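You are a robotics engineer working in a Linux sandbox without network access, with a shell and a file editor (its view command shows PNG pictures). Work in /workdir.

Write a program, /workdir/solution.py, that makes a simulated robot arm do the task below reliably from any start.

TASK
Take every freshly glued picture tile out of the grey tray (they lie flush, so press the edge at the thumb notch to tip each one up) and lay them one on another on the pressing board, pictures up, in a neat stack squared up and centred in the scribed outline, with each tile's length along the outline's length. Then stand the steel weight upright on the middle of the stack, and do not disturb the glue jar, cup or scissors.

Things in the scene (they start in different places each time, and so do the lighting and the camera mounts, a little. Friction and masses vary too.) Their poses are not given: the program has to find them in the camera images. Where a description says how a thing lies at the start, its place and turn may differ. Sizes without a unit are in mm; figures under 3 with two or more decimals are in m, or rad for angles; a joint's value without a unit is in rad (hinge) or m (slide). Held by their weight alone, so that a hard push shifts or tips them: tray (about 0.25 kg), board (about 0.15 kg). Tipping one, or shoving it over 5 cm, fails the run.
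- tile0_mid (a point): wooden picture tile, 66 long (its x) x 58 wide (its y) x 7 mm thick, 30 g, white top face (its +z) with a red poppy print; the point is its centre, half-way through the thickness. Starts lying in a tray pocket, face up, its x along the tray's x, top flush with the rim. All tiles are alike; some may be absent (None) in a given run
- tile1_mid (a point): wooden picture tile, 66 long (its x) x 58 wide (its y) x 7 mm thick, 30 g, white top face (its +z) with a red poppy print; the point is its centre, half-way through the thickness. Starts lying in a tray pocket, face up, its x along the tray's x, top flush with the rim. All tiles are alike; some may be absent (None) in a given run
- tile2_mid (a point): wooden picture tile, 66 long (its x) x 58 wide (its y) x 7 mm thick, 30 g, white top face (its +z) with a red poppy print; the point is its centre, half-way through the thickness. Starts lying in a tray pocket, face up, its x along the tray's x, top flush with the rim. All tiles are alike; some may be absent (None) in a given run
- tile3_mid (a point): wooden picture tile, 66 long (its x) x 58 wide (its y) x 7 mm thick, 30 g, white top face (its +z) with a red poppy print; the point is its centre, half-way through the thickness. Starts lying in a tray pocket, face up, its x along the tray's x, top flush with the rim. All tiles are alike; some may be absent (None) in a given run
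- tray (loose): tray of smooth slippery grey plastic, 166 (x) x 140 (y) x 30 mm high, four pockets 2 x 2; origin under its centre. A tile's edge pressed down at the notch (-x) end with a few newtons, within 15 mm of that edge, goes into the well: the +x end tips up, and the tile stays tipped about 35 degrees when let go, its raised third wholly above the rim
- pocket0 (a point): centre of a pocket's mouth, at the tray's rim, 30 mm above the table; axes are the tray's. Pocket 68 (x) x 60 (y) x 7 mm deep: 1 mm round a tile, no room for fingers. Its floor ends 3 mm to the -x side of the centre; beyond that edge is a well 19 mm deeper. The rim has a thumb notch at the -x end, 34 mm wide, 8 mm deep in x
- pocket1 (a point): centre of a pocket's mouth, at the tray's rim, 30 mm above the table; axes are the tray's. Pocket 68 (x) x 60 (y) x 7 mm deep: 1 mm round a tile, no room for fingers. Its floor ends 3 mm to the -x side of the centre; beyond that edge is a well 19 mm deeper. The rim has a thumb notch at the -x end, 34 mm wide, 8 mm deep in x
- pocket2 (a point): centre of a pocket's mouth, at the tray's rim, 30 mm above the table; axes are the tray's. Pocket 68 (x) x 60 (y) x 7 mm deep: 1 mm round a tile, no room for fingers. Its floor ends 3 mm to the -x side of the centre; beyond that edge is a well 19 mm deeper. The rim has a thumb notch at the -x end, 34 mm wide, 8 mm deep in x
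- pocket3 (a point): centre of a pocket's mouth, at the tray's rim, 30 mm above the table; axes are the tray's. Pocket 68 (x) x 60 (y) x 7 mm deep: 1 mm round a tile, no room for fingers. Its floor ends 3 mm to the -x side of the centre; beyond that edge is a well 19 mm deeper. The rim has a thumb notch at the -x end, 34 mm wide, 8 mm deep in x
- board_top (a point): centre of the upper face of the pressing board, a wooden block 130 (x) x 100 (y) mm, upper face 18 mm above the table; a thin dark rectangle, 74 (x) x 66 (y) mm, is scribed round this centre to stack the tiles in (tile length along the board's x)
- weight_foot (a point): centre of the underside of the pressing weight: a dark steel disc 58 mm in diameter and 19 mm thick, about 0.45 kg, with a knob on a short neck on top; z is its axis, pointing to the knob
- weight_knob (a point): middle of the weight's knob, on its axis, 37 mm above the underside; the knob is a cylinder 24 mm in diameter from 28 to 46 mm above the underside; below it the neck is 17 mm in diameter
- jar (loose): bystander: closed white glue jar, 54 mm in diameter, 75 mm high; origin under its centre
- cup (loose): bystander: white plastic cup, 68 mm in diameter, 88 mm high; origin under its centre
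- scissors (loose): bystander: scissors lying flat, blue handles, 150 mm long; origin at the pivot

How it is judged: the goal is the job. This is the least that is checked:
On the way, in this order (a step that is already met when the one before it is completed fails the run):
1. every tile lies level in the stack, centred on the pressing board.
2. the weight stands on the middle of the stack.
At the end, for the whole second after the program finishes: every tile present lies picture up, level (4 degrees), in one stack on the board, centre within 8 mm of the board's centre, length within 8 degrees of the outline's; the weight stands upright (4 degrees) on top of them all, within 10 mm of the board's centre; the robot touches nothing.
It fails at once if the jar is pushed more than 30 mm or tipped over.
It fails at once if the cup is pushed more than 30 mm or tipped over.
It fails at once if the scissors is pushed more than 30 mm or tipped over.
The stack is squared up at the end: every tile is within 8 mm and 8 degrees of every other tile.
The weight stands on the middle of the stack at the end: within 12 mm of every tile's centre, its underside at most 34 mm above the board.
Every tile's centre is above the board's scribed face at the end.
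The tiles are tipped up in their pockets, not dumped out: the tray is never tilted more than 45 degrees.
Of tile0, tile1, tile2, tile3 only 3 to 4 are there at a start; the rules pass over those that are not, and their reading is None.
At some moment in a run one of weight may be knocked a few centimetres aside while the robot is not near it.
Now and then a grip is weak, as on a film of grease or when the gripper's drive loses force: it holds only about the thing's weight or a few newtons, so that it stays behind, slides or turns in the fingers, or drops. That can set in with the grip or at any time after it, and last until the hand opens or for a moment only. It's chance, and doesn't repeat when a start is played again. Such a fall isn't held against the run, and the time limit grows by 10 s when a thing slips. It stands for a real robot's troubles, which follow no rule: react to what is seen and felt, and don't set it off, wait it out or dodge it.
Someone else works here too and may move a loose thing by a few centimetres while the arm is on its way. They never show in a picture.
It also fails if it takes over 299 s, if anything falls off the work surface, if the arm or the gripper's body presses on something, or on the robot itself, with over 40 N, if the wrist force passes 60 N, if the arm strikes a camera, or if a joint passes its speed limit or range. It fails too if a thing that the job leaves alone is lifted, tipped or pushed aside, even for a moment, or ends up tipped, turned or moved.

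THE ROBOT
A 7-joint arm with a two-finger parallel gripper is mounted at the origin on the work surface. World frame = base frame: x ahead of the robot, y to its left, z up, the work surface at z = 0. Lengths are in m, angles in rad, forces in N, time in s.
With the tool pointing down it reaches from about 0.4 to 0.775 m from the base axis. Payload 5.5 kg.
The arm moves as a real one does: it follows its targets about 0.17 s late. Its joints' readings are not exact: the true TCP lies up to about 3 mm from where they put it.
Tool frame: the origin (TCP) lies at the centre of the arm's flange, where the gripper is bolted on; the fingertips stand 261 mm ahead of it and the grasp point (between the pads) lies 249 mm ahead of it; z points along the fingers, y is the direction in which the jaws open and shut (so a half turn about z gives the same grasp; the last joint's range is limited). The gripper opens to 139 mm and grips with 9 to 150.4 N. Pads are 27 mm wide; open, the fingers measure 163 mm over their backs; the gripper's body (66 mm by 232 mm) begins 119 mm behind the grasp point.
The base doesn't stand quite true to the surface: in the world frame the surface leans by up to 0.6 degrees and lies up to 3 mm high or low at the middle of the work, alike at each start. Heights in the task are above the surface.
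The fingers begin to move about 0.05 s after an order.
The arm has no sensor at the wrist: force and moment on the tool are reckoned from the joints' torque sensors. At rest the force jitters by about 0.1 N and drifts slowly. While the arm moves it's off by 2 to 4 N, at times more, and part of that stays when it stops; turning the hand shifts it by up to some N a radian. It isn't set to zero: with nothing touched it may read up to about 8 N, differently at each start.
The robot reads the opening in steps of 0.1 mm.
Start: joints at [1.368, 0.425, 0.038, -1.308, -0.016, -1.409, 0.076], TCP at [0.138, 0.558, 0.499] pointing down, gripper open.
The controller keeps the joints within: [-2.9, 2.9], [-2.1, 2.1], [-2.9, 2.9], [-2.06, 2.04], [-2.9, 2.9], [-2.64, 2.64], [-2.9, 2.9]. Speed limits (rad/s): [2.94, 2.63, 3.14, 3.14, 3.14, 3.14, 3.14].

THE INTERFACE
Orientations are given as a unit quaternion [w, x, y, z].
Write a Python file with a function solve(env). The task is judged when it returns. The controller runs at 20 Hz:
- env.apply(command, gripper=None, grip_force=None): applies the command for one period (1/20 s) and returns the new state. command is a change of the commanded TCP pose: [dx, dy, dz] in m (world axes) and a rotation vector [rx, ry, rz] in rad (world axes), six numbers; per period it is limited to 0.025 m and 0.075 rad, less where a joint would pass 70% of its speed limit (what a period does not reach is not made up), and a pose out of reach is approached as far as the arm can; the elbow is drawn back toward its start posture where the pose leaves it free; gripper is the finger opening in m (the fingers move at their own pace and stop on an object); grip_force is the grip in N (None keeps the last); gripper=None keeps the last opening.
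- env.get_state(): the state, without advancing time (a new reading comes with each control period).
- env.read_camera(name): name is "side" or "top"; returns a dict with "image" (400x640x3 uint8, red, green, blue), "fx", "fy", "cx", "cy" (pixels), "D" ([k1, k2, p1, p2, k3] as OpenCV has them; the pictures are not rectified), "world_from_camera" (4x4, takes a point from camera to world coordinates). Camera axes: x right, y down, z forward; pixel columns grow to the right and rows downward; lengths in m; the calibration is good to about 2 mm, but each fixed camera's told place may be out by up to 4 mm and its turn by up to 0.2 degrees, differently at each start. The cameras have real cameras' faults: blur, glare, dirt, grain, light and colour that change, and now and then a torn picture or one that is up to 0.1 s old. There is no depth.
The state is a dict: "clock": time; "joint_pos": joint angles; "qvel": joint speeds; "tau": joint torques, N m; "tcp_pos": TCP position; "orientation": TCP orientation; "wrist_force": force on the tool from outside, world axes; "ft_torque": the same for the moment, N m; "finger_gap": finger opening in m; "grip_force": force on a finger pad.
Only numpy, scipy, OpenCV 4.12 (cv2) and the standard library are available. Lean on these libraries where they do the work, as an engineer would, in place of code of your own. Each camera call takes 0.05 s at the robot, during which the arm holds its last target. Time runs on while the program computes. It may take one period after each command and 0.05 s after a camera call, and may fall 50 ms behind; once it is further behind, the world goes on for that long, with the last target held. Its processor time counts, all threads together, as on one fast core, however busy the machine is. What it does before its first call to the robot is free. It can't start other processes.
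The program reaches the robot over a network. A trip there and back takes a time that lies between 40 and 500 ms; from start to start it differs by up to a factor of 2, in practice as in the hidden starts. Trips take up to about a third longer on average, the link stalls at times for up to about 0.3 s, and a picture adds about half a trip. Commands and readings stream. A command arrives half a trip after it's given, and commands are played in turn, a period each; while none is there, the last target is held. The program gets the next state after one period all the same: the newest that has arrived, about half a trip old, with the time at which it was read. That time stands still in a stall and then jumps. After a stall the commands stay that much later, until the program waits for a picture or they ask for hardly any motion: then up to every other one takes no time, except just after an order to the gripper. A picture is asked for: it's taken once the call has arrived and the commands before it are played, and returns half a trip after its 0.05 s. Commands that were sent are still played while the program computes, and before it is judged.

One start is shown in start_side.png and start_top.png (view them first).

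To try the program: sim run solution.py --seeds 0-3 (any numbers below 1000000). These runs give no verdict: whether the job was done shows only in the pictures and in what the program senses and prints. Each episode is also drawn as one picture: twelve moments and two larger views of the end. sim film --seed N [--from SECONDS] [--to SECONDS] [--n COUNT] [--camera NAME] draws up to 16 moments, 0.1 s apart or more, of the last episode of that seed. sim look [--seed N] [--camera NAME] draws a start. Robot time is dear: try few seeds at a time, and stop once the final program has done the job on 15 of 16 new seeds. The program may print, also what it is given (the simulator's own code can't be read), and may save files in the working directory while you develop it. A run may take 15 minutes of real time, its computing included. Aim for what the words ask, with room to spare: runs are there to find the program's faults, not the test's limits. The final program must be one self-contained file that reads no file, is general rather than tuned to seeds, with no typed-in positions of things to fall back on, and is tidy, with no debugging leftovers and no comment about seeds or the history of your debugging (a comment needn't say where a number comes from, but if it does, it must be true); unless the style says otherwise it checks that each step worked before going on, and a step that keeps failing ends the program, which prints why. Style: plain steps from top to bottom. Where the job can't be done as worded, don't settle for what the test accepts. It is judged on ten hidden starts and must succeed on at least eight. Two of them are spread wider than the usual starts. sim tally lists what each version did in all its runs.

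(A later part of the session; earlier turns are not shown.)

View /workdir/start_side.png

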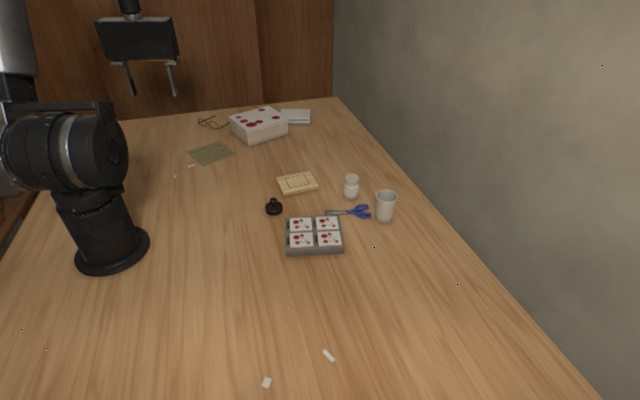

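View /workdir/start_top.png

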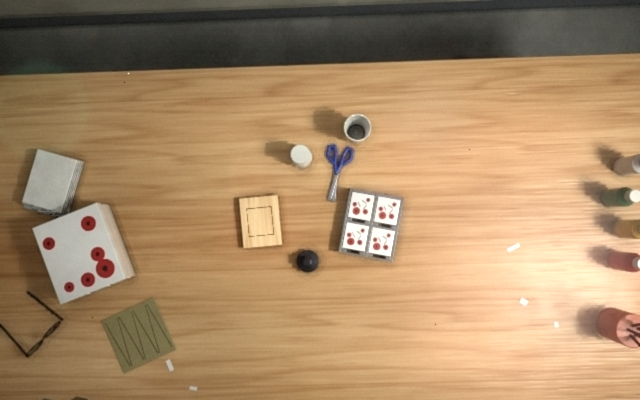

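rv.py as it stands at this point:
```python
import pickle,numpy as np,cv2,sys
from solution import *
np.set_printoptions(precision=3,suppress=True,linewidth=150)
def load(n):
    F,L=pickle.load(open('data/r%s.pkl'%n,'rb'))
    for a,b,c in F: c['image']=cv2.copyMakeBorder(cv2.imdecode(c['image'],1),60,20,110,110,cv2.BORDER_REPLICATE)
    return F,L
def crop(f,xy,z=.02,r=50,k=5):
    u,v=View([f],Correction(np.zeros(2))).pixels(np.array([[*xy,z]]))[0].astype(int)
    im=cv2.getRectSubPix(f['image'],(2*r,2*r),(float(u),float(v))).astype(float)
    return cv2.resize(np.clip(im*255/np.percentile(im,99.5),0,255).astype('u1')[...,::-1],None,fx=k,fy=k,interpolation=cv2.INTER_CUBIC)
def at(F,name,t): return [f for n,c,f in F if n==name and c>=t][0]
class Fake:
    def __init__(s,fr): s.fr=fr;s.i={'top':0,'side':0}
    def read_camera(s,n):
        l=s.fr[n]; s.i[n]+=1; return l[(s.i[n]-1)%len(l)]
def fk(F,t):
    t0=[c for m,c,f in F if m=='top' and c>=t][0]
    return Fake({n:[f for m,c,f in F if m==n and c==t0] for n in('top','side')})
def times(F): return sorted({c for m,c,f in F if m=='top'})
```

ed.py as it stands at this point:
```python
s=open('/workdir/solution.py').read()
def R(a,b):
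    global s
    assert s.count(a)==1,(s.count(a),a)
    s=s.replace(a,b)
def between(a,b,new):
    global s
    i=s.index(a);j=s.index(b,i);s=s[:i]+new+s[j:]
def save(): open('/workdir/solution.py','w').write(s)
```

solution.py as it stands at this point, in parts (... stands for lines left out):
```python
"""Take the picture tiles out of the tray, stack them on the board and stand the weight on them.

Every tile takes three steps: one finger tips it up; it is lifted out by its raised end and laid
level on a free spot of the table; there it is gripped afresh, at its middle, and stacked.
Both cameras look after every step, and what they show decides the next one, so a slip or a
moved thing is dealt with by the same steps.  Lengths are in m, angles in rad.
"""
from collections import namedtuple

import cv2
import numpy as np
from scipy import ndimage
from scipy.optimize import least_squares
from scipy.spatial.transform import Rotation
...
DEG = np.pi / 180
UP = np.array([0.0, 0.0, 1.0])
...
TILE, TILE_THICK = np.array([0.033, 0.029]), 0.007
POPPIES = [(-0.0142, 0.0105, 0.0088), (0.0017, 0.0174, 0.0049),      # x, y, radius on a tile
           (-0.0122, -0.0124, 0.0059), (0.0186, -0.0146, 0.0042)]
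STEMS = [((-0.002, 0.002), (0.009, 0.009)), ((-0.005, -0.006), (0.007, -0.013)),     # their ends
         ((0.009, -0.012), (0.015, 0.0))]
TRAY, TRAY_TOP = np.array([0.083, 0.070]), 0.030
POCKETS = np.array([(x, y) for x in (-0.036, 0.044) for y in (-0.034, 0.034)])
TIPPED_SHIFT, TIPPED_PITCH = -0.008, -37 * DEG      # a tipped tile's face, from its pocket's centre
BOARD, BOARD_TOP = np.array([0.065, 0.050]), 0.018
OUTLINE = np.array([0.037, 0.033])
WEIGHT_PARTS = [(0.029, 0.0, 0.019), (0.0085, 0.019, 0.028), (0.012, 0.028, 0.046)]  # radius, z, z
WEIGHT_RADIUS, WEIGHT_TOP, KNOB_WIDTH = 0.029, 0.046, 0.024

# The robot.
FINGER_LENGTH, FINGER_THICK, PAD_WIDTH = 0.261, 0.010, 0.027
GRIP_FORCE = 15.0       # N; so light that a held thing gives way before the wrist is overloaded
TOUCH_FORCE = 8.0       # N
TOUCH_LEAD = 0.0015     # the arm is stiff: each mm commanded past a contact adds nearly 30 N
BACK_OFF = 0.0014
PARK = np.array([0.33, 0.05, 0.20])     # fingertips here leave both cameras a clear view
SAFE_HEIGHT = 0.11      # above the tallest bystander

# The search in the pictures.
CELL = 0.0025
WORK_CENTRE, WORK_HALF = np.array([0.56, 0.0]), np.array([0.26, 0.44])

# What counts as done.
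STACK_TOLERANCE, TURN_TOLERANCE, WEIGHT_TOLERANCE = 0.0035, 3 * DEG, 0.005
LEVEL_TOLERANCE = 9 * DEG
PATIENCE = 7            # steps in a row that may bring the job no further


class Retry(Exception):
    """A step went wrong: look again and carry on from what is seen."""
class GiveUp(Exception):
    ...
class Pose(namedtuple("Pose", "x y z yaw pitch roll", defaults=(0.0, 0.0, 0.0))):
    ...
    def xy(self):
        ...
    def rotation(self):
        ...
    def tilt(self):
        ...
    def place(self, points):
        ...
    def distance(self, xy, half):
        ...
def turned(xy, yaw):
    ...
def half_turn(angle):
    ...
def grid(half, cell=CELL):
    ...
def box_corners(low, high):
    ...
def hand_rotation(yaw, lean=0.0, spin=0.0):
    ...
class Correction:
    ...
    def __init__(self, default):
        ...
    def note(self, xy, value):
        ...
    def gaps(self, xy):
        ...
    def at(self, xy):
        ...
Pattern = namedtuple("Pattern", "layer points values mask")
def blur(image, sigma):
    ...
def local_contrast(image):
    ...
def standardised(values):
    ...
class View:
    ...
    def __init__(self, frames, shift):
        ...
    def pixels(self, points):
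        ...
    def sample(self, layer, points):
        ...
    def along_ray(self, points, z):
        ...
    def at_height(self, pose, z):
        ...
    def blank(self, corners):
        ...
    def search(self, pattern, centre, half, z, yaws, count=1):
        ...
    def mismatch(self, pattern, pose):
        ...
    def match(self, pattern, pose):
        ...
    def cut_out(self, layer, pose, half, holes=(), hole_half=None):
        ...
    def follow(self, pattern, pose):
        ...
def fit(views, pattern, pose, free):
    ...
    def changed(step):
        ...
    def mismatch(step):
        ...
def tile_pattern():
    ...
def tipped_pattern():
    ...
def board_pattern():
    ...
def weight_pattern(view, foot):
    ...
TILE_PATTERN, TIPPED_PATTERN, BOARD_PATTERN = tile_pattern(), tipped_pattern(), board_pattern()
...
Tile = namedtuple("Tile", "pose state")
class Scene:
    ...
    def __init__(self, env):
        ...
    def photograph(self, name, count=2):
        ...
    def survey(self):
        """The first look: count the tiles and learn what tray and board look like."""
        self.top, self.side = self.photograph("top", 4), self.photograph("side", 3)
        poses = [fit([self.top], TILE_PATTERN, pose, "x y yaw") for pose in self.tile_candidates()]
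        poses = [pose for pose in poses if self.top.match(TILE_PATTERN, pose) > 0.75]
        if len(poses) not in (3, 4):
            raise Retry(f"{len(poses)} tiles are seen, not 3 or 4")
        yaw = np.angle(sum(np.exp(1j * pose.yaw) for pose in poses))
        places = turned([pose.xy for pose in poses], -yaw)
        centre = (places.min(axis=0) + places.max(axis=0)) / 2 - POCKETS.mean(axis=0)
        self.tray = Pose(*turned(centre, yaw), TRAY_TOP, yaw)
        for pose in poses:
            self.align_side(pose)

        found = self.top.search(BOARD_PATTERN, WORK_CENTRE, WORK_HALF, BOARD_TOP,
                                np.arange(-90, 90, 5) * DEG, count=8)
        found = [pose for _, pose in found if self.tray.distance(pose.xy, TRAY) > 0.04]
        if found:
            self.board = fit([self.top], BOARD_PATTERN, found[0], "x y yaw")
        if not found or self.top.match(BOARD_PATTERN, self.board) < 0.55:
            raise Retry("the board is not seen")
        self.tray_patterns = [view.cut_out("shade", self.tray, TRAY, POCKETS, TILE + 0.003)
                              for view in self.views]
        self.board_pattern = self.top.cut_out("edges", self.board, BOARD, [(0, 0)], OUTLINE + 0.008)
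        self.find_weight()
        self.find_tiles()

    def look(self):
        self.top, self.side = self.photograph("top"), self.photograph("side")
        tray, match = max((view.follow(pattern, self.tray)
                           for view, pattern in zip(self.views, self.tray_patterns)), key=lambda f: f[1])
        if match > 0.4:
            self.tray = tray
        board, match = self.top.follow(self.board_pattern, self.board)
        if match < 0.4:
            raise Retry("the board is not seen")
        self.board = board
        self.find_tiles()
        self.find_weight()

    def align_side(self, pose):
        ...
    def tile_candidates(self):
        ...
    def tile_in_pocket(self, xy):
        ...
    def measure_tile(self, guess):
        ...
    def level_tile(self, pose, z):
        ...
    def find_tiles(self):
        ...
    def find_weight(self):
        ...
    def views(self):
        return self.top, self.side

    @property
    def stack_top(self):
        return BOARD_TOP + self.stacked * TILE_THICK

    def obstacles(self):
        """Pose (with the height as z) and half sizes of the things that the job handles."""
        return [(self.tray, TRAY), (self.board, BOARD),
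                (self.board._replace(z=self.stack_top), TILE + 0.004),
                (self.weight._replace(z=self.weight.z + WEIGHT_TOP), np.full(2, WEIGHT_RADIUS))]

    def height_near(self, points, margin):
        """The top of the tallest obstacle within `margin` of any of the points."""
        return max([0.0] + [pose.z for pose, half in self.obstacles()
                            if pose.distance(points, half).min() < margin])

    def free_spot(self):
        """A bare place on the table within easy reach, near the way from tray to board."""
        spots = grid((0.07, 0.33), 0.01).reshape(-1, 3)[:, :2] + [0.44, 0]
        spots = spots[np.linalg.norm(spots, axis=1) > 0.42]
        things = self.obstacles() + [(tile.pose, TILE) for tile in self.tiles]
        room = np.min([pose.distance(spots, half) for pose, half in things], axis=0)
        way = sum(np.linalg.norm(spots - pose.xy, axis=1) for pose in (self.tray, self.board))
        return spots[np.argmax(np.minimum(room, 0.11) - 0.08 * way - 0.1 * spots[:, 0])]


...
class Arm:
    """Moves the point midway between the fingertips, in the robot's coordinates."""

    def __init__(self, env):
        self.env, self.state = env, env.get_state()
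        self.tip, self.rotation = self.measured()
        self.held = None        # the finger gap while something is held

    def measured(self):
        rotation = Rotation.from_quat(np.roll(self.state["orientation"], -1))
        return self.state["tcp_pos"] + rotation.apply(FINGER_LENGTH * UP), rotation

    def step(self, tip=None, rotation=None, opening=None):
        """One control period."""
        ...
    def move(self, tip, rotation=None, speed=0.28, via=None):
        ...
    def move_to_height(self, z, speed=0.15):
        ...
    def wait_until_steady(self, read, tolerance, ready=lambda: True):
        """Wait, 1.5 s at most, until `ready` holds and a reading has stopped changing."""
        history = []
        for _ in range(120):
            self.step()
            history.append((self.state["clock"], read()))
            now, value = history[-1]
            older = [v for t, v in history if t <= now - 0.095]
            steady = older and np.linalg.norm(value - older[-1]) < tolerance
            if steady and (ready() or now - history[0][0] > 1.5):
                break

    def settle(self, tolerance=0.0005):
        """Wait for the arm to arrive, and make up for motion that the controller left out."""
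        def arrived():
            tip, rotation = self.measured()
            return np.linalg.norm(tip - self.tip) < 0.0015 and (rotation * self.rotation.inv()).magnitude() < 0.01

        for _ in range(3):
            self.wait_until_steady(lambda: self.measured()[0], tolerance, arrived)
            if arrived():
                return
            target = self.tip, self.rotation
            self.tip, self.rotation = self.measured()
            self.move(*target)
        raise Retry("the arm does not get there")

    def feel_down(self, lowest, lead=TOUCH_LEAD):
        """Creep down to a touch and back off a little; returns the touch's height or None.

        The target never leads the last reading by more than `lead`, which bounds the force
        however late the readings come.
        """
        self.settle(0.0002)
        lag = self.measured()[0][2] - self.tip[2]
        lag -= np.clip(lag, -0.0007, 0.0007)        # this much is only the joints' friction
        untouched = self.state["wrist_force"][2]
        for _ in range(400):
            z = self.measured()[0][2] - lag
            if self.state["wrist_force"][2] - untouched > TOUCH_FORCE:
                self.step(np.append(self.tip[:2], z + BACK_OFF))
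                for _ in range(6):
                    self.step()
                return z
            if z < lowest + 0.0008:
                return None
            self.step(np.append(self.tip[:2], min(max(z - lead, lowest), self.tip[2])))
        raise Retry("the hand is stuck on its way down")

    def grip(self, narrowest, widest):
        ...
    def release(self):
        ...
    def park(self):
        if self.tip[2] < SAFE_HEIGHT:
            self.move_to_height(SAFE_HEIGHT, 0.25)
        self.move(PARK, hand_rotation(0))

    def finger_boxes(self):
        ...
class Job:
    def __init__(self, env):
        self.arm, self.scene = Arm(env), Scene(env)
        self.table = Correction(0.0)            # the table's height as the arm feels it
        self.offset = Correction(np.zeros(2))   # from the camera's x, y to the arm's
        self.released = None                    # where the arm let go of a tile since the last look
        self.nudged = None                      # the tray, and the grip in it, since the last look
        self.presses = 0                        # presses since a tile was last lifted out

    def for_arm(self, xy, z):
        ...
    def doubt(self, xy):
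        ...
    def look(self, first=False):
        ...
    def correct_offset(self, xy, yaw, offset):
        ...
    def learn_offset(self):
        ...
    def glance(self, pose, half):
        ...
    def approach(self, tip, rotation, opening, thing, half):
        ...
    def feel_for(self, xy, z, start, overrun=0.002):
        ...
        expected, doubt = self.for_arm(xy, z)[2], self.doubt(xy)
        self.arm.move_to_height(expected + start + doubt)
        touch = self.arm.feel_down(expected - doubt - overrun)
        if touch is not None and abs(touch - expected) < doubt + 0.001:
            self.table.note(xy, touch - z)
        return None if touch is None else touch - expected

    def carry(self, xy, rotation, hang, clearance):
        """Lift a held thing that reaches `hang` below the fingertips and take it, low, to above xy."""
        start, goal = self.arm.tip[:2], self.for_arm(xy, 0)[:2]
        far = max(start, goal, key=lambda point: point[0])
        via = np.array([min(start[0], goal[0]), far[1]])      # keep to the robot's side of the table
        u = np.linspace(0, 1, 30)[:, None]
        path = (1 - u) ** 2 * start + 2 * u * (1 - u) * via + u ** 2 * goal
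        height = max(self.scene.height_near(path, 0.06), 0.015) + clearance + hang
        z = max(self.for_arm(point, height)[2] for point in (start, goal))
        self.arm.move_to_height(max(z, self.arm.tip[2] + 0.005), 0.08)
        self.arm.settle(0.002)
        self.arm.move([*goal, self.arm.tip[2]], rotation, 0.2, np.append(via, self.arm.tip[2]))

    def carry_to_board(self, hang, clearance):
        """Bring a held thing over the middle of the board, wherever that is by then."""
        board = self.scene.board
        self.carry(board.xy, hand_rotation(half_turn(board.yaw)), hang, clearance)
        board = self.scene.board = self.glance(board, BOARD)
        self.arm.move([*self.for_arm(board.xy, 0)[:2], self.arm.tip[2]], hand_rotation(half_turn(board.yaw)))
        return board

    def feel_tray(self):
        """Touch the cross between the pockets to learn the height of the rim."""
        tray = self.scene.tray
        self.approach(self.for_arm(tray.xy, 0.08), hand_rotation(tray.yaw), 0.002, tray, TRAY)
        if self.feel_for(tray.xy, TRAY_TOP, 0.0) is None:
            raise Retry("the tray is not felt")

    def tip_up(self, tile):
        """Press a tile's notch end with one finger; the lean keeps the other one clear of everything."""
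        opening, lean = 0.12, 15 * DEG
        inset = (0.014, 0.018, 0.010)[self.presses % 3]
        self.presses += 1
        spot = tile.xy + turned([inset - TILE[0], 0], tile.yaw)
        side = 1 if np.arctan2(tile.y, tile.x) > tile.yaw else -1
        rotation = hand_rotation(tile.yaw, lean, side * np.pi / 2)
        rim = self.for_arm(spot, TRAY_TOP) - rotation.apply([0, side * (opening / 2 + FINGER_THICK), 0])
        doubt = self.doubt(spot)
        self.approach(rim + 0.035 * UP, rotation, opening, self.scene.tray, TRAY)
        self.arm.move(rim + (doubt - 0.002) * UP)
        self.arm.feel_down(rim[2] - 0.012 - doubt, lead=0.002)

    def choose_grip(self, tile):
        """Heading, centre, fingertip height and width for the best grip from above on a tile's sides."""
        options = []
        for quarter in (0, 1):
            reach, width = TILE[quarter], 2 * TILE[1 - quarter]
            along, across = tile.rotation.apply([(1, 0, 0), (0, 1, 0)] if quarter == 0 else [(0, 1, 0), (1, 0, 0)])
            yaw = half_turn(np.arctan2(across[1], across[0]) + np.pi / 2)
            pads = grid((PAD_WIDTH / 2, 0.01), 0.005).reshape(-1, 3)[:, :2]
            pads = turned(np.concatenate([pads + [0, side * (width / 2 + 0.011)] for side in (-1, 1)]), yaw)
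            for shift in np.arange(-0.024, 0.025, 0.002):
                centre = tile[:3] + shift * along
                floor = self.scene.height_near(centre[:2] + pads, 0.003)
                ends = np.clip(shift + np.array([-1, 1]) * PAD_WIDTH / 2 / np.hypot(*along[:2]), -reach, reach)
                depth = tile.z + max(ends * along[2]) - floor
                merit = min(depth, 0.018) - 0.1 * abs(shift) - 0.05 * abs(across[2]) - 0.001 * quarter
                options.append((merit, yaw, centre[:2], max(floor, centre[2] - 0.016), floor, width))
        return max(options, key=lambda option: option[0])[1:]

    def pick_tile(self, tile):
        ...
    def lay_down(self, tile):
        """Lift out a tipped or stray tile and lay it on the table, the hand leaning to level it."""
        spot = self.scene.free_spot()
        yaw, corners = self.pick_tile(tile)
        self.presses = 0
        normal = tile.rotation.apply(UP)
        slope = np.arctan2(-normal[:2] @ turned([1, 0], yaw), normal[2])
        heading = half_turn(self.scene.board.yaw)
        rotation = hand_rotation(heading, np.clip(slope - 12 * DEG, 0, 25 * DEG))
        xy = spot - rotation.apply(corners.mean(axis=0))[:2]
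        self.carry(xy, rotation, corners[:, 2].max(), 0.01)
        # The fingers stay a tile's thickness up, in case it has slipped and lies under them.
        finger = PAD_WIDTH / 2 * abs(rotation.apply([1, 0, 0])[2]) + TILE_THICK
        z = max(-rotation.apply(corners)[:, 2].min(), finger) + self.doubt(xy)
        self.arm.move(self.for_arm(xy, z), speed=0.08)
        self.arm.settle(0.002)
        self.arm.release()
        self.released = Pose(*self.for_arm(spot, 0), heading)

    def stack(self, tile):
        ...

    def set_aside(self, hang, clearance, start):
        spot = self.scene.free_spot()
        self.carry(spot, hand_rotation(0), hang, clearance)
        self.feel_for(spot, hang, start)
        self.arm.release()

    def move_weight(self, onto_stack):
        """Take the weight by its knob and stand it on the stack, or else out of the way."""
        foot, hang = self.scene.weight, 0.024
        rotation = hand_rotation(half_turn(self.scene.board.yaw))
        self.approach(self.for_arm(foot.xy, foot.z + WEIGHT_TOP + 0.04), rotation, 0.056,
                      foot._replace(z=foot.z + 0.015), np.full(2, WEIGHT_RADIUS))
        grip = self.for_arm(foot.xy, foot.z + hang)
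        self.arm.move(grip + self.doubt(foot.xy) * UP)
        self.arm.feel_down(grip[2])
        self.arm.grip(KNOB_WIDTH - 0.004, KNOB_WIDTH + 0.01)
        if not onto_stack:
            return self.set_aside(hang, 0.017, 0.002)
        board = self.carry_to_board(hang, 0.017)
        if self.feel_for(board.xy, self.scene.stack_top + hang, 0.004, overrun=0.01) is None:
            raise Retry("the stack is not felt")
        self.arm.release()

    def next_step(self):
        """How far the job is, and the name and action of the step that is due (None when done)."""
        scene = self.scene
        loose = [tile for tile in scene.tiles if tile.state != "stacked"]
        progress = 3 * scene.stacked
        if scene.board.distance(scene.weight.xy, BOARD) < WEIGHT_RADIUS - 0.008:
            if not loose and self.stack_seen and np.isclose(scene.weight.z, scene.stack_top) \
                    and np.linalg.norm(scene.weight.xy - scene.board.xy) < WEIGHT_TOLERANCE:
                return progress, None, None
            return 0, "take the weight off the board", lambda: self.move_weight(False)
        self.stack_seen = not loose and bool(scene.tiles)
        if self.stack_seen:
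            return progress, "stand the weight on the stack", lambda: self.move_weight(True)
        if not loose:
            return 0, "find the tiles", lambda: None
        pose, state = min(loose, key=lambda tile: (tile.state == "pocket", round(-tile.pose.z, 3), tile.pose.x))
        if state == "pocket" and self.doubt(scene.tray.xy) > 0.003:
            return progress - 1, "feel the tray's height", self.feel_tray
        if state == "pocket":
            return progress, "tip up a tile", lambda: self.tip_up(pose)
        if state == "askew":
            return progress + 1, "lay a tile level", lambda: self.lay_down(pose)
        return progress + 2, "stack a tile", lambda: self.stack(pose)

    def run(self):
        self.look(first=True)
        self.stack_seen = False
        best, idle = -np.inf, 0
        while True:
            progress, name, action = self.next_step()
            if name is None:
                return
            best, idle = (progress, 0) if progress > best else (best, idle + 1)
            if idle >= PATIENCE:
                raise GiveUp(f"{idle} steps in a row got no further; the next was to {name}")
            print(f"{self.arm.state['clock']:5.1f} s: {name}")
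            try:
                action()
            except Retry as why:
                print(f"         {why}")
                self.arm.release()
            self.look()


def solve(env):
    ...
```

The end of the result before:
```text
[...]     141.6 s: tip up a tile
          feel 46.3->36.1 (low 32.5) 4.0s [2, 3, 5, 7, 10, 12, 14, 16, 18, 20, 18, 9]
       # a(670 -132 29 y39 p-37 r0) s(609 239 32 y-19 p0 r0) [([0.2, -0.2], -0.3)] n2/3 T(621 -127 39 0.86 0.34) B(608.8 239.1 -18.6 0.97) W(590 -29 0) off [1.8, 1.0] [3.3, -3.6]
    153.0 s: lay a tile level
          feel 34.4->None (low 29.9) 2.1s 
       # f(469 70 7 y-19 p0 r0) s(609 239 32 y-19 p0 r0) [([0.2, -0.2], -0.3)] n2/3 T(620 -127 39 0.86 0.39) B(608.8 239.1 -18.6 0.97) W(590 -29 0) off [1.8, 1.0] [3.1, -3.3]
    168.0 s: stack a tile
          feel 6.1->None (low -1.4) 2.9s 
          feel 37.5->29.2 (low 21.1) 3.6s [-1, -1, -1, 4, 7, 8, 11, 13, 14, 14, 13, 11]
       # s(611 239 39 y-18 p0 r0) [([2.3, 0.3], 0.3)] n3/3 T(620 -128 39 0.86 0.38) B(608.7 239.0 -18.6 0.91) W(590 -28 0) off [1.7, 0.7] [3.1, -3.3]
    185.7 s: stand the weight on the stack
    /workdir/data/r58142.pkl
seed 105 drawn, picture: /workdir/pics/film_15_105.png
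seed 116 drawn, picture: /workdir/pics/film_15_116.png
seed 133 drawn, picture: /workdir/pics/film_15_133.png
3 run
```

```bash
cd /workdir; python3 - <<'E'
from rv import *
F,L=load(58142)
cv2.imwrite('z.png',np.vstack([np.hstack([crop(at(F,n,t),(.57,-.03),r=60,k=4) for t in (36,60,183)]) for n in ('top','side')]+[np.hstack([crop(F[-1][2],(.57,-.03),r=60,k=4)]*3)]))
print(np.array([(s['clock'],s['tcp_pos'][2]*1e3-261,s['finger_gap']*1e3,s['grip_force'],*s['wrist_force']) for s in L if 92.3<s['clock']<94.8][::2]))
print(np.array([(s['clock'],*(s['tcp_pos']*1e3-[0,0,261]),s['finger_gap']*1e3,s['grip_force'],*s['wrist_force']) for s in L[-24::2]]))
E
```

View /workdir/z.png

```text
[[92.333  6.61  76.05   0.    -1.56  -1.005  0.103]
 [92.433  6.675 76.05   0.    -2.318 -0.912 -1.178]
 [92.533  6.407 76.05   0.    -2.079 -1.234 -0.985]
 [92.625  5.844 76.05   0.    -1.98  -2.067 -1.145]
 [92.733  5.421 76.05   0.    -1.809 -0.947 -1.352]
 [92.825  5.243 76.05   0.    -1.978 -0.46  -1.393]
 [92.933  4.836 76.05   0.    -1.443 -0.535 -0.729]
 [93.033  4.365 76.05   0.    -1.939 -1.049 -0.617]
 [93.133  4.021 76.05   0.    -1.602 -1.239 -0.033]
 [93.233  3.744 76.05   0.    -1.128 -1.385 -0.098]
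 [93.333  3.365 76.05   0.    -1.323 -1.923 -0.754]
 [93.433  2.949 76.05   0.    -1.364 -1.38  -1.286]
 [93.533  2.626 76.05   0.    -1.776 -1.524 -1.545]
 [93.633  2.282 76.05   0.    -2.11  -1.213 -0.043]
 [93.733  1.892 76.05   0.    -2.771 -1.591 -0.196]
 [93.825  1.568 76.05   0.    -2.322 -1.787 -0.688]
 [93.925  1.216 76.05   0.    -1.744 -1.664 -1.191]
 [94.033  0.846 76.05   0.    -2.007 -1.78  -1.231]
 [94.125  0.532 76.05   0.    -2.006 -2.079 -0.979]
 [94.217  0.206 76.05   0.    -2.427 -2.536 -1.068]
 [94.333 -0.159 76.05   0.    -2.623 -2.628 -1.248]
 [94.425 -0.462 76.05   0.    -2.474 -1.819 -0.941]
 [94.533 -0.834 76.05   0.    -2.017 -2.443 -0.777]
 [94.633 -1.03  76.05   0.    -2.33  -2.288 -1.288]
 [94.733 -1.086 66.105  0.    -2.309 -2.285 -1.361]]
[[191.117 593.065 -30.347  27.067  55.926  21.671  -9.797   4.201  43.059]
 [191.217 593.111 -30.355  27.016  55.926  21.61   -9.357   4.574  43.058]
 [191.317 593.089 -30.315  27.001  55.926  21.491  -9.716   4.595  42.853]
 [191.417 593.105 -30.323  27.07   55.926  21.496  -9.69    4.576  42.901]
 [191.517 593.107 -30.312  27.039  55.926  21.526  -9.669   4.645  42.934]
 [191.617 593.08  -30.334  27.025  55.926  21.525  -9.611   4.601  42.89 ]
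 [191.717 593.075 -30.337  27.029  55.926  21.529  -9.756   4.613  43.065]
 [191.817 593.081 -30.331  27.032  55.926  21.53   -9.689   4.67   42.982]
 [191.917 593.103 -30.317  27.034  55.926  21.535  -9.701   4.616  43.036]
 [192.017 593.103 -30.317  27.045  55.926  21.533  -9.726   4.518  43.07 ]
 [192.117 593.067 -30.322  27.011  55.926  21.537  -9.696   4.532  42.959]
 [192.217 593.096 -30.319  27.012  55.926  22.081 -10.011   4.802  44.142]]
```

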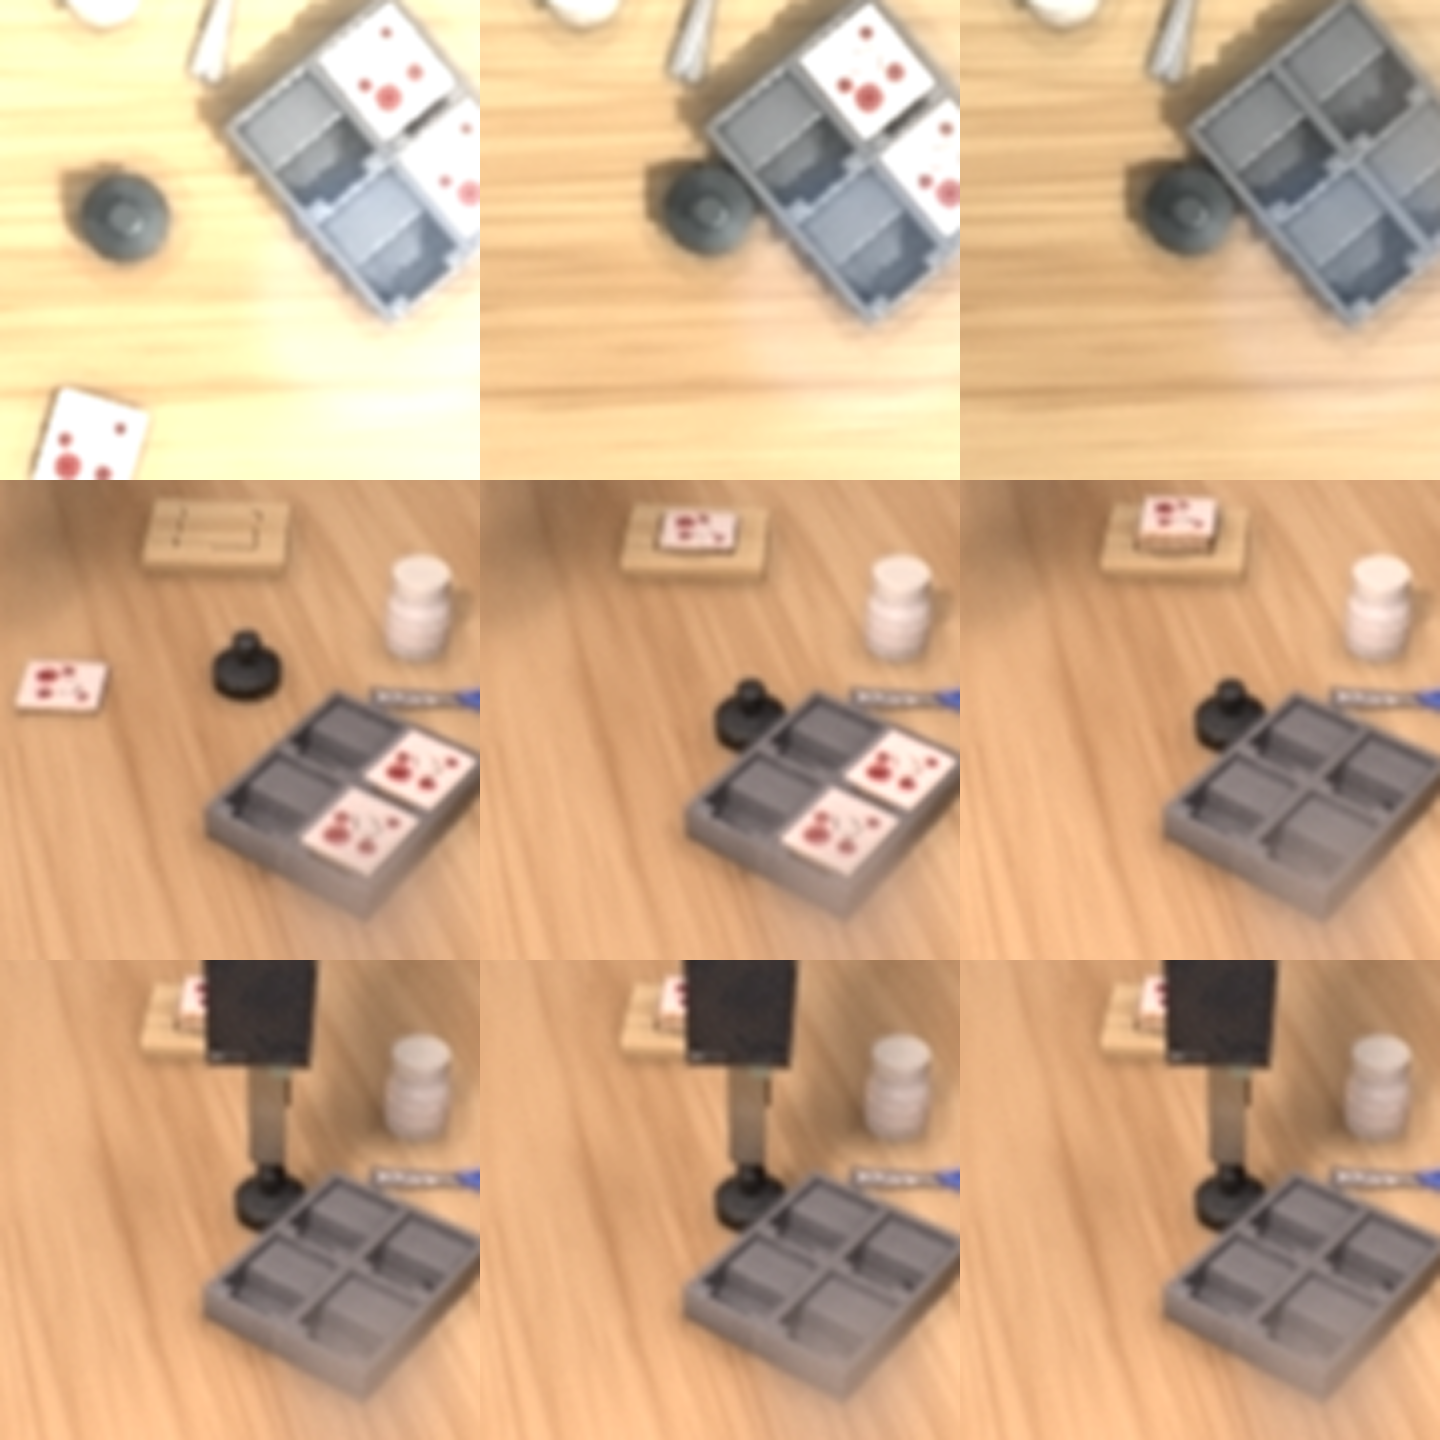

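```bash
cd /workdir; python3 - <<'E'
from rv import *
F,L=load(58142)
for a,b in((94.6,96.2),(104.8,106.3),(115.5,117)):
  print(np.array([(s['clock'],s['tcp_pos'][2]*1e3-261,s['finger_gap']*1e3,s['grip_force'],*s['wrist_force']) for s in L if a<s['clock']<b][::1]))
E
```

```text
[[94.633 -1.03  76.05   0.    -2.33  -2.288 -1.288]
 [94.683 -1.064 74.88   0.    -2.32  -2.073 -1.355]
 [94.733 -1.086 66.105  0.    -2.309 -2.285 -1.361]
 [94.775 -1.124 57.798 15.293 -2.47  -1.719 -1.173]
 [94.825 -1.139 57.798 15.001 -2.094 -1.995 -1.047]
 [94.883 -1.12  57.798 15.002 -1.916 -1.76  -0.223]
 [94.925 -1.129 57.798 15.003 -1.713 -1.611  0.74 ]
 [94.975 -1.139 57.915  8.338 -2.345 -1.768 -1.297]
 [95.033 -1.191 57.915  4.324 -2.623 -1.049 -0.851]
 [95.083 -1.212 57.915  4.093 -3.104 -1.122 -1.335]
 [95.133 -1.121 57.915  4.065 -2.986 -1.046 -1.215]
 [95.183 -0.808 57.915  4.062 -1.519 -1.254 -1.062]
 [95.225 -0.018 57.915  4.06  -1.642 -1.474 -0.973]
 [95.283  2.702 57.915  4.056 -2.419 -1.631 -3.376]
 [95.333  6.689 57.096  3.146 -2.343 -0.176 -2.129]
 [95.383 11.888 47.619  0.    -2.728 -1.812 -2.121]
 [95.433 17.749 43.992  0.    -2.279 -1.307 -2.28 ]
 [95.483 23.555 42.705  0.    -1.616 -2.297 -0.911]
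 [95.533 28.635 42.237  0.    -2.993 -1.65  -1.127]
 [95.583 32.423 43.173  0.    -2.017 -0.787 -0.87 ]
 [95.633 34.679 52.065  0.    -2.299 -0.639 -0.844]
 [95.683 35.648 60.723  0.    -2.253 -1.512 -1.321]
 [95.725 35.797 63.648  0.    -2.441 -1.783 -1.876]
 [95.783 35.858 65.052  0.    -1.84  -1.751 -1.24 ]
 [95.833 35.912 65.403  0.    -1.949 -1.098 -1.374]
 [95.883 35.885 65.52   0.    -1.312 -1.184 -1.454]
 [95.917 35.869 65.637  0.    -1.12  -1.412 -1.525]
 [95.983 35.728 65.637  0.    -1.39  -0.889 -1.525]
 [96.033 35.661 65.637  0.    -0.598 -0.897 -1.609]
 [96.083 35.768 65.637  0.    -1.232 -0.725 -1.769]
 [96.133 36.439 65.637  0.    -1.417 -0.59  -2.105]
 [96.167 37.647 65.637  0.    -2.747 -1.452 -1.535]]
[[104.833  -0.936  76.05    0.     -1.587  -1.643   0.508]
 [104.883  -1.033  76.05    0.     -1.552  -1.558   0.239]
 [104.933  -1.116  74.88    0.     -1.777  -1.582  -0.204]
 [104.983  -1.136  66.105   0.     -1.703  -1.581  -0.111]
 [105.033  -1.125  57.798  14.993  -1.934  -1.277  -0.059]
 [105.083  -1.113  57.798  14.999  -2.02   -1.096  -0.47 ]
 [105.133  -1.136  57.798  14.999  -1.929  -1.09   -0.927]
 [105.183  -1.121  57.798  14.999  -1.761  -1.204  -1.091]
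 [105.233  -1.092  57.915   6.427  -1.567  -1.044  -0.915]
 [105.283  -1.105  57.915   3.807  -1.523  -0.906  -0.736]
 [105.325  -1.089  57.915   3.58   -1.346  -1.06   -0.857]
 [105.367  -1.094  57.915   3.541  -1.571  -0.594  -0.913]
 [105.425  -1.044  57.915   3.532  -0.792  -1.253  -1.376]
 [105.475  -0.312  57.915   3.531  -2.165  -2.728  -2.319]
 [105.525   1.871  57.915   3.519  -1.908  -0.771  -3.978]
 [105.525   1.871  57.915   3.519  -1.908  -0.771  -3.978]
 [105.625  10.83   45.747   0.     -3.385  -1.45   -2.057]
 [105.683  17.611  43.056   0.     -2.643  -2.374  -1.825]
 [105.733  22.885  42.354   0.     -2.126  -0.93   -0.131]
 [105.775  26.194  42.12    0.     -1.8    -1.137   0.333]
 [105.825  29.131  42.003   0.     -2.126  -1.018   0.133]
 [105.883  31.751  42.003   0.     -3.108  -2.257  -0.801]
 [105.925  33.181  45.396   0.     -2.612  -0.017  -0.992]
 [105.983  34.448  56.745   0.     -2.583  -1.614  -1.977]
 [106.033  34.915  61.308   0.     -2.459  -1.674  -1.455]
 [106.083  35.103  62.946   0.     -2.613  -2.345  -2.596]
 [106.133  35.141  63.414   0.     -2.72   -1.848  -2.438]
 [106.183  35.177  63.648   0.     -2.649  -2.048  -2.16 ]
 [106.233  35.193  63.765   0.     -2.304  -2.073  -2.015]
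 [106.283  35.199  63.765   0.     -2.088  -2.123  -2.075]
 [106.283  35.199  63.765   0.     -2.088  -2.123  -2.075]
 [106.283  35.199  63.765   0.     -2.088  -2.123  -2.075]]
[[115.533  -1.115  74.88    0.     -1.505  -1.847  -0.784]
 [115.592  -1.125  64.116   0.     -1.712  -1.593  -0.87 ]
 [115.642  -1.167  57.798  15.001  -1.588  -1.547  -0.926]
 [115.683  -1.15   57.798  14.998  -1.564  -1.6    -0.892]
 [115.742  -1.131  57.798  14.999  -1.553  -1.499  -0.812]
 [115.792  -1.134  57.798  15.     -1.559  -1.551  -0.811]
 [115.842  -1.127  57.798  15.     -1.625  -1.601  -0.833]
 [115.892  -1.145  57.798  15.001  -1.716  -1.718  -0.788]
 [115.933  -1.126  57.798  15.     -1.785  -1.726  -0.713]
 [115.992  -1.128  57.798  15.     -1.733  -1.738  -0.762]
 [116.042  -1.001  57.798  14.999  -1.935  -1.418  -2.592]
 [116.092   0.132  57.798  14.998  -3.012  -0.512  -3.884]
 [116.142   2.842  57.798  14.999  -3.971  -2.365  -3.2  ]
 [116.192   7.185  57.798  14.999  -2.711  -2.018  -2.322]
 [116.242  12.641  57.798  15.     -1.126  -1.213  -2.62 ]
 [116.292  18.612  57.798  14.999  -2.588  -1.782  -1.93 ]
 [116.342  24.334  57.798  14.998  -2.261  -0.866  -0.972]
 [116.392  29.258  57.798  14.999  -2.431  -2.5    -0.273]
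 [116.433  32.324  57.798  15.     -1.818  -2.396  -0.764]
 [116.492  34.887  57.798  14.999  -2.619  -1.597  -1.132]
 [116.533  35.586  57.798  14.999  -3.283  -0.681  -1.025]
 [116.592  35.748  57.798  14.999  -3.257  -1.277  -1.458]
 [116.633  35.787  57.798  14.998  -2.629  -0.946  -1.757]
 [116.633  35.787  57.798  14.998  -2.629  -0.946  -1.757]
 [116.633  35.787  57.798  14.998  -2.629  -0.946  -1.757]
 [116.633  35.787  57.798  14.998  -2.629  -0.946  -1.757]
 [116.633  35.787  57.798  14.998  -2.629  -0.946  -1.757]
 [116.883  35.677  57.798  15.     -2.884  -1.531  -0.818]
 [116.942  35.618  57.798  14.998  -2.695  -1.456  -0.401]
 [116.992  35.581  57.798  14.998  -2.941  -1.519  -0.371]]
```

```bash
cd /workdir; python3 - <<'E'
from ed import *
R('''                       "shade":''','''                       "light": blur(image[..., 0], 0.5),
                       "shade":''')
R('view.cut_out("shade", self.tray','view.cut_out("light", self.tray')
R("        if match > 0.4:\n            self.tray","        if match > 0.55:\n            self.tray")
R("0.261, 0.010, 0.027","0.261, 0.012, 0.027")
R("3 * DEG, 0.005","3 * DEG, 0.006")
R("TOUCH_LEAD =","BUMP_FORCE = 16.0       # N\nTOUCH_LEAD =")
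R('''        self.held = None        # the finger''','''        self.idle_force = self.force
        self.held = None        # the finger''')
R('''    def measured(self):''','''    @property
    def force(self):
        return self.state["wrist_force"][2]

    def measured(self):''')
R('''        def arrived():
            tip, rotation = self.measured()
''','''        def arrived():
            tip, rotation = self.measured()
            if self.force - self.idle_force > BUMP_FORCE:
                self.move_to_height(tip[2] + 0.005)
                raise Retry("the hand has bumped into something")
''')
R('''            steady = older and np.linalg.norm(value - older[-1]) < tolerance
            if steady and (ready() or now - history[0][0] > 1.5):
''','''            steady = older and np.linalg.norm(value - older[-1]) < tolerance
            if (ready() or now - history[0][0] > 1.5) and steady:
''')
R('untouched = self.state["wrist_force"][2]','untouched = self.force')
R('if self.state["wrist_force"][2] - untouched','if self.force - untouched')
R('''                for _ in range(6):
                    self.step()
''','''                self.wait_until_steady(lambda: self.measured()[0], 0.0003,
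                                       lambda: self.measured()[0][2] - lag > z + BACK_OFF / 2)
''')
R('''        self.move(PARK, hand_rotation(0))
''','''        self.move(PARK, hand_rotation(0))
        self.idle_force = self.force
''')
between("    def feel_tray","    def choose_grip",'''    def feel_tray(self):
        """Touch the cross between the pockets to learn the height of the rim."""
        tray = self.scene.tray
        self.approach(self.for_arm(tray.xy, 0.08), hand_rotation(tray.yaw), 0.002, tray, TRAY)
        if self.feel_for(tray.xy, TRAY_TOP, 0.0) is None:
            raise Retry("the tray is not felt")
        self.arm.move_to_height(SAFE_HEIGHT)

    def tip_up(self, tile):
        """Press a tile's notch end with one finger; the lean keeps the other one clear of everything."""
        if self.doubt(self.scene.tray.xy) > 0.003:
            self.feel_tray()
        if self.pressed:        # the last press did not work: try further in or out
            self.insets.rotate(-1)
        opening, lean = 0.12, 15 * DEG
        spot = tile.xy + turned([self.insets[0] - TILE[0], 0], tile.yaw)
        side = 1 if np.arctan2(tile.y, tile.x) > tile.yaw else -1
        rotation = hand_rotation(tile.yaw, lean, side * np.pi / 2)
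        rim = self.for_arm(spot, TRAY_TOP) - rotation.apply([0, side * (opening / 2 + FINGER_THICK), 0])
        self.pressed = False
        self.approach(rim + 0.035 * UP, rotation, opening, self.scene.tray, TRAY)
        self.arm.move(rim + 0.0005 * UP)
        self.arm.feel_down(rim[2] - 0.016, lead=0.002)
        self.pressed = True

''')
R("from collections import namedtuple","from collections import deque, namedtuple")
R('''        self.presses = 0                        # presses since a tile was last lifted out
''','''        self.insets = deque([0.014, 0.010, 0.018])      # how far from a tile's edge to press
        self.pressed = False                    # a press has been made and no tile lifted out since
        self.stack_seen = False                 # the whole stack was seen squared before the weight hid it
''')
R("        self.presses = 0\n","        self.pressed = False\n")
R("        self.stack_seen = False\n        best","        best")
R('''        if state == "pocket" and self.doubt(scene.tray.xy) > 0.003:
            return progress - 1, "feel the tray's height", self.feel_tray
''','')
between("    def move_weight","    def next_step",'''    def move_weight(self, onto_stack):
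        """Take the weight by its knob and stand it on the stack, or else out of the way."""
        scene, opening = self.scene, 0.048
        foot, yaw = scene.weight, half_turn(scene.board.yaw)
        doubt = self.doubt(foot.xy)
        fingers = foot.xy + turned(grid((PAD_WIDTH / 2, opening / 2 + FINGER_THICK), 0.005)[..., :2], yaw)
        hang = max(0.024, scene.height_near(fingers, 0.005, weight=False) - foot.z + 0.004)
        clearance = WEIGHT_TOP - hang - 0.005       # so little that it cannot slip out over the stack
        self.approach(self.for_arm(foot.xy, foot.z + WEIGHT_TOP + 0.04), hand_rotation(yaw), opening,
                      foot._replace(z=foot.z + 0.015), np.full(2, WEIGHT_RADIUS))
        grip = self.for_arm(foot.xy, foot.z + hang)
        self.arm.move(grip + doubt * UP)
        self.arm.feel_down(grip[2])
        self.arm.grip(KNOB_WIDTH - 0.004, KNOB_WIDTH + 0.01)
        if not onto_stack:
            return self.set_aside(hang, clearance, 0.002)
        board = self.carry_to_board(hang, clearance)
        if self.feel_for(board.xy, scene.stack_top + hang, 0.004, overrun=0.01) is None:
            raise Retry("the stack is not felt")
        self.arm.release()

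''')
between("    def obstacles","    def free_spot",'''    def obstacles(self, weight=True):
        """Pose (with the height as z) and half sizes of tray, board, stack and weight."""
        things = [(self.tray, TRAY), (self.board, BOARD), (self.board._replace(z=self.stack_top), TILE + 0.004)]
        if weight:
            things.append((self.weight._replace(z=self.weight.z + WEIGHT_TOP), np.full(2, WEIGHT_RADIUS)))
        return things

    def height_near(self, points, margin, weight=True):
        """The top of the tallest obstacle within `margin` of any of the points."""
        return max([0.0] + [pose.z for pose, half in self.obstacles(weight)
                            if pose.distance(points, half).min() < margin])

''')
R('''        things = self.obstacles() + [(tile.pose, TILE) for tile in self.tiles]
''','''        things = self.obstacles() + [(tile.pose, TILE) for tile in self.tiles]
        things.append((self.weight, np.full(2, 0.05)))      # it may get knocked aside
''')
R("def carry(self, xy, rotation, hang, clearance):","def carry(self, xy, rotation, hang, clearance):")
R("height = max(self.scene.height_near(path, 0.06), 0.015) + clearance + hang","has_weight = self.arm.held < 2 * KNOB_WIDTH\n        height = max(self.scene.height_near(path, 0.06, not has_weight), 0.015) + clearance + hang")
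save()
E
python3 - <<'E'
from rv import *
for n in (58142,55963,54783):
  F,L=load(n)
  sc=Scene(fk(F,0));sc.survey()
  for t in times(F)[1:]:
    sc.env=fk(F,t);sc.look();w=sc.weight;P=weight_pattern(sc.top,w);wt=fit([sc.top],P,w,'x y')
    print(n,round(t),[(np.array(v.follow(p,sc.tray)[0])[[0,1,3]],round(float(v.follow(p,sc.tray)[1]),2)) for v,p in zip(sc.views,sc.tray_patterns)],w.xy,wt.xy,round(sc.top.match(P,wt),2),round(sc.side.match(weight_pattern(sc.side,w),w),2))
E
```

```text
58142 15 [(array([ 0.625, -0.13 ,  0.693]), 0.99), (array([ 0.625, -0.13 ,  0.693]), 1.0)] [0.587 0.04 ] [0.59  0.047] 0.91 0.91
58142 25 [(array([ 0.625, -0.13 ,  0.693]), 0.97), (array([ 0.624, -0.129,  0.686]), 0.89)] [0.587 0.04 ] [0.589 0.047] 0.91 0.91
58142 39 [(array([ 0.621, -0.127,  0.674]), 0.98), (array([ 0.621, -0.127,  0.674]), 0.97)] [0.587 0.04 ] [0.589 0.047] 0.91 0.91
58142 62 [(array([ 0.621, -0.127,  0.675]), 0.9), (array([ 0.623, -0.127,  0.658]), 0.51)] [ 0.59  -0.029] [ 0.596 -0.021] 0.8 0.77
58142 73 [(array([ 0.621, -0.127,  0.68 ]), 0.9), (array([ 0.623, -0.126,  0.653]), 0.49)] [ 0.59  -0.029] [ 0.596 -0.021] 0.8 0.77
58142 87 [(array([ 0.621, -0.127,  0.676]), 0.9), (array([ 0.622, -0.127,  0.656]), 0.52)] [ 0.59  -0.029] [ 0.596 -0.021] 0.79 0.77
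58142 97 [(array([ 0.621, -0.127,  0.676]), 0.9), (array([ 0.622, -0.127,  0.656]), 0.52)] [ 0.59  -0.029] [ 0.596 -0.021] 0.8 0.77
58142 108 [(array([ 0.621, -0.127,  0.676]), 0.9), (array([ 0.622, -0.127,  0.656]), 0.51)] [ 0.59  -0.029] [ 0.596 -0.021] 0.8 0.77
58142 125 [(array([ 0.621, -0.127,  0.675]), 0.89), (array([ 0.622, -0.127,  0.656]), 0.52)] [ 0.59  -0.029] [ 0.596 -0.021] 0.8 0.77
58142 142 [(array([ 0.621, -0.127,  0.676]), 0.9), (array([ 0.622, -0.127,  0.656]), 0.52)] [ 0.59  -0.029] [ 0.596 -0.021] 0.8 0.77
58142 153 [(array([ 0.621, -0.127,  0.676]), 0.9), (array([ 0.578, -0.077,  1.266]), 0.57)] [ 0.59  -0.029] [ 0.596 -0.021] 0.79 0.77
58142 168 [(array([ 0.62 , -0.128,  0.671]), 0.9), (array([ 0.597, -0.089,  1.226]), 0.72)] [ 0.59  -0.029] [ 0.596 -0.021] 0.79 0.77
58142 186 [(array([ 0.62 , -0.128,  0.671]), 0.9), (array([ 0.597, -0.089,  1.23 ]), 0.72)] [ 0.59  -0.028] [ 0.596 -0.021] 0.79 0.77
55963 17 [(array([0.511, 0.162, 0.063]), 0.93), (array([0.511, 0.161, 0.058]), 0.92)] [ 0.485 -0.078] [ 0.487 -0.083] 0.68 0.92
55963 29 [(array([0.511, 0.163, 0.066]), 0.87), (array([0.511, 0.162, 0.053]), 0.86)] [ 0.485 -0.078] [ 0.487 -0.081] 0.7 0.92
55963 45 [(array([0.509, 0.162, 0.087]), 0.83), (array([0.509, 0.16 , 0.085]), 0.99)] [ 0.486 -0.075] [ 0.487 -0.082] 0.72 0.9
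55963 68 [(array([0.51 , 0.16 , 0.073]), 0.94), (array([0.509, 0.161, 0.065]), 0.95)] [ 0.485 -0.08 ] [ 0.487 -0.085] 0.62 0.92
55963 79 [(array([0.509, 0.163, 0.052]), 0.83), (array([0.509, 0.162, 0.065]), 0.95)] [ 0.485 -0.08 ] [ 0.487 -0.082] 0.72 0.92
55963 95 [(array([0.51 , 0.164, 0.073]), 0.95), (array([0.51 , 0.164, 0.064]), 0.95)] [ 0.486 -0.078] [ 0.487 -0.084] 0.65 0.91
55963 115 [(array([0.51 , 0.163, 0.068]), 0.88), (array([0.51 , 0.164, 0.051]), 0.92)] [ 0.485 -0.08 ] [ 0.485 -0.086] 0.58 0.92
55963 127 [(array([0.511, 0.164, 0.065]), 0.97), (array([0.51 , 0.163, 0.051]), 0.93)] [ 0.485 -0.08 ] [ 0.487 -0.084] 0.66 0.92
55963 144 [(array([0.509, 0.163, 0.081]), 0.96), (array([0.508, 0.162, 0.065]), 0.96)] [ 0.486 -0.079] [ 0.487 -0.084] 0.66 0.91
55963 164 [(array([0.509, 0.163, 0.087]), 0.96), (array([0.508, 0.162, 0.056]), 0.95)] [ 0.485 -0.08 ] [ 0.486 -0.085] 0.64 0.92
55963 177 [(array([0.51 , 0.163, 0.076]), 0.93), (array([0.509, 0.163, 0.072]), 0.95)] [ 0.486 -0.077] [ 0.488 -0.079] 0.52 0.91
55963 193 [(array([ 0.51 ,  0.17 , -0.208]), 0.84), (array([0.508, 0.166, 0.041]), 0.84)] [ 0.485 -0.079] [ 0.487 -0.085] 0.6 0.92
55963 213 [(array([0.507, 0.165, 0.074]), 0.91), (array([0.508, 0.166, 0.033]), 0.83)] [ 0.485 -0.079] [ 0.487 -0.083] 0.69 0.92
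55963 230 [(array([0.504, 0.168, 0.053]), 0.82), (array([0.508, 0.161, 0.068]), 0.95)] [ 0.643 -0.146] [ 0.642 -0.145] 0.67 0.84
54783 15 [(array([ 0.533, -0.16 ,  0.365]), 1.0), (array([ 0.533, -0.16 ,  0.365]), 1.0)] [0.485 0.082] [0.486 0.088] 0.91 0.93
54783 24 [(array([ 0.534, -0.16 ,  0.358]), 0.99), (array([ 0.534, -0.16 ,  0.357]), 1.0)] [0.485 0.082] [0.486 0.088] 0.9 0.93
54783 34 [(array([ 0.537, -0.159,  0.342]), 0.99), (array([ 0.537, -0.159,  0.346]), 0.94)] [0.485 0.082] [0.486 0.088] 0.91 0.93
54783 48 [(array([ 0.534, -0.155,  0.321]), 0.99), (array([ 0.535, -0.154,  0.315]), 0.99)] [0.442 0.108] [0.442 0.114] 0.92 0.92
54783 69 [(array([ 0.534, -0.155,  0.322]), 0.99), (array([ 0.535, -0.154,  0.315]), 0.99)] [0.443 0.11 ] [0.442 0.114] 0.92 0.92
54783 79 [(array([ 0.535, -0.155,  0.331]), 0.99), (array([ 0.535, -0.154,  0.311]), 0.93)] [0.443 0.11 ] [0.442 0.114] 0.92 0.92
54783 95 [(array([ 0.534, -0.155,  0.319]), 0.99), (array([ 0.534, -0.154,  0.312]), 0.98)] [0.443 0.11 ] [0.442 0.114] 0.92 0.92
54783 111 [(array([ 0.533, -0.153,  0.318]), 0.92), (array([ 0.534, -0.154,  0.312]), 0.98)] [0.443 0.11 ] [0.443 0.114] 0.9 0.92
54783 123 [(array([ 0.534, -0.154,  0.317]), 0.98), (array([ 0.534, -0.153,  0.314]), 0.92)] [0.443 0.11 ] [0.442 0.114] 0.92 0.92
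54783 138 [(array([ 0.533, -0.156,  0.316]), 0.99), (array([ 0.534, -0.155,  0.307]), 0.97)] [0.443 0.11 ] [0.442 0.114] 0.92 0.92
54783 154 [(array([ 0.533, -0.155,  0.318]), 0.97), (array([ 0.534, -0.155,  0.307]), 0.97)] [0.443 0.11 ] [0.442 0.114] 0.91 0.92
54783 164 [(array([ 0.534, -0.156,  0.318]), 0.98), (array([ 0.534, -0.155,  0.304]), 0.92)] [0.443 0.11 ] [0.442 0.114] 0.92 0.92
54783 180 [(array([ 0.532, -0.156,  0.315]), 0.98), (array([ 0.533, -0.155,  0.308]), 0.96)] [0.443 0.11 ] [0.442 0.114] 0.92 0.92
54783 198 [(array([ 0.532, -0.156,  0.314]), 0.99), (array([ 0.533, -0.155,  0.308]), 0.96)] [0.443 0.11 ] [0.442 0.114] 0.92 0.92
54783 214 [(array([ 0.532, -0.156,  0.314]), 0.99), (array([ 0.533, -0.155,  0.309]), 0.96)] [0.592 0.247] [0.591 0.25 ] 0.83 0.89
```

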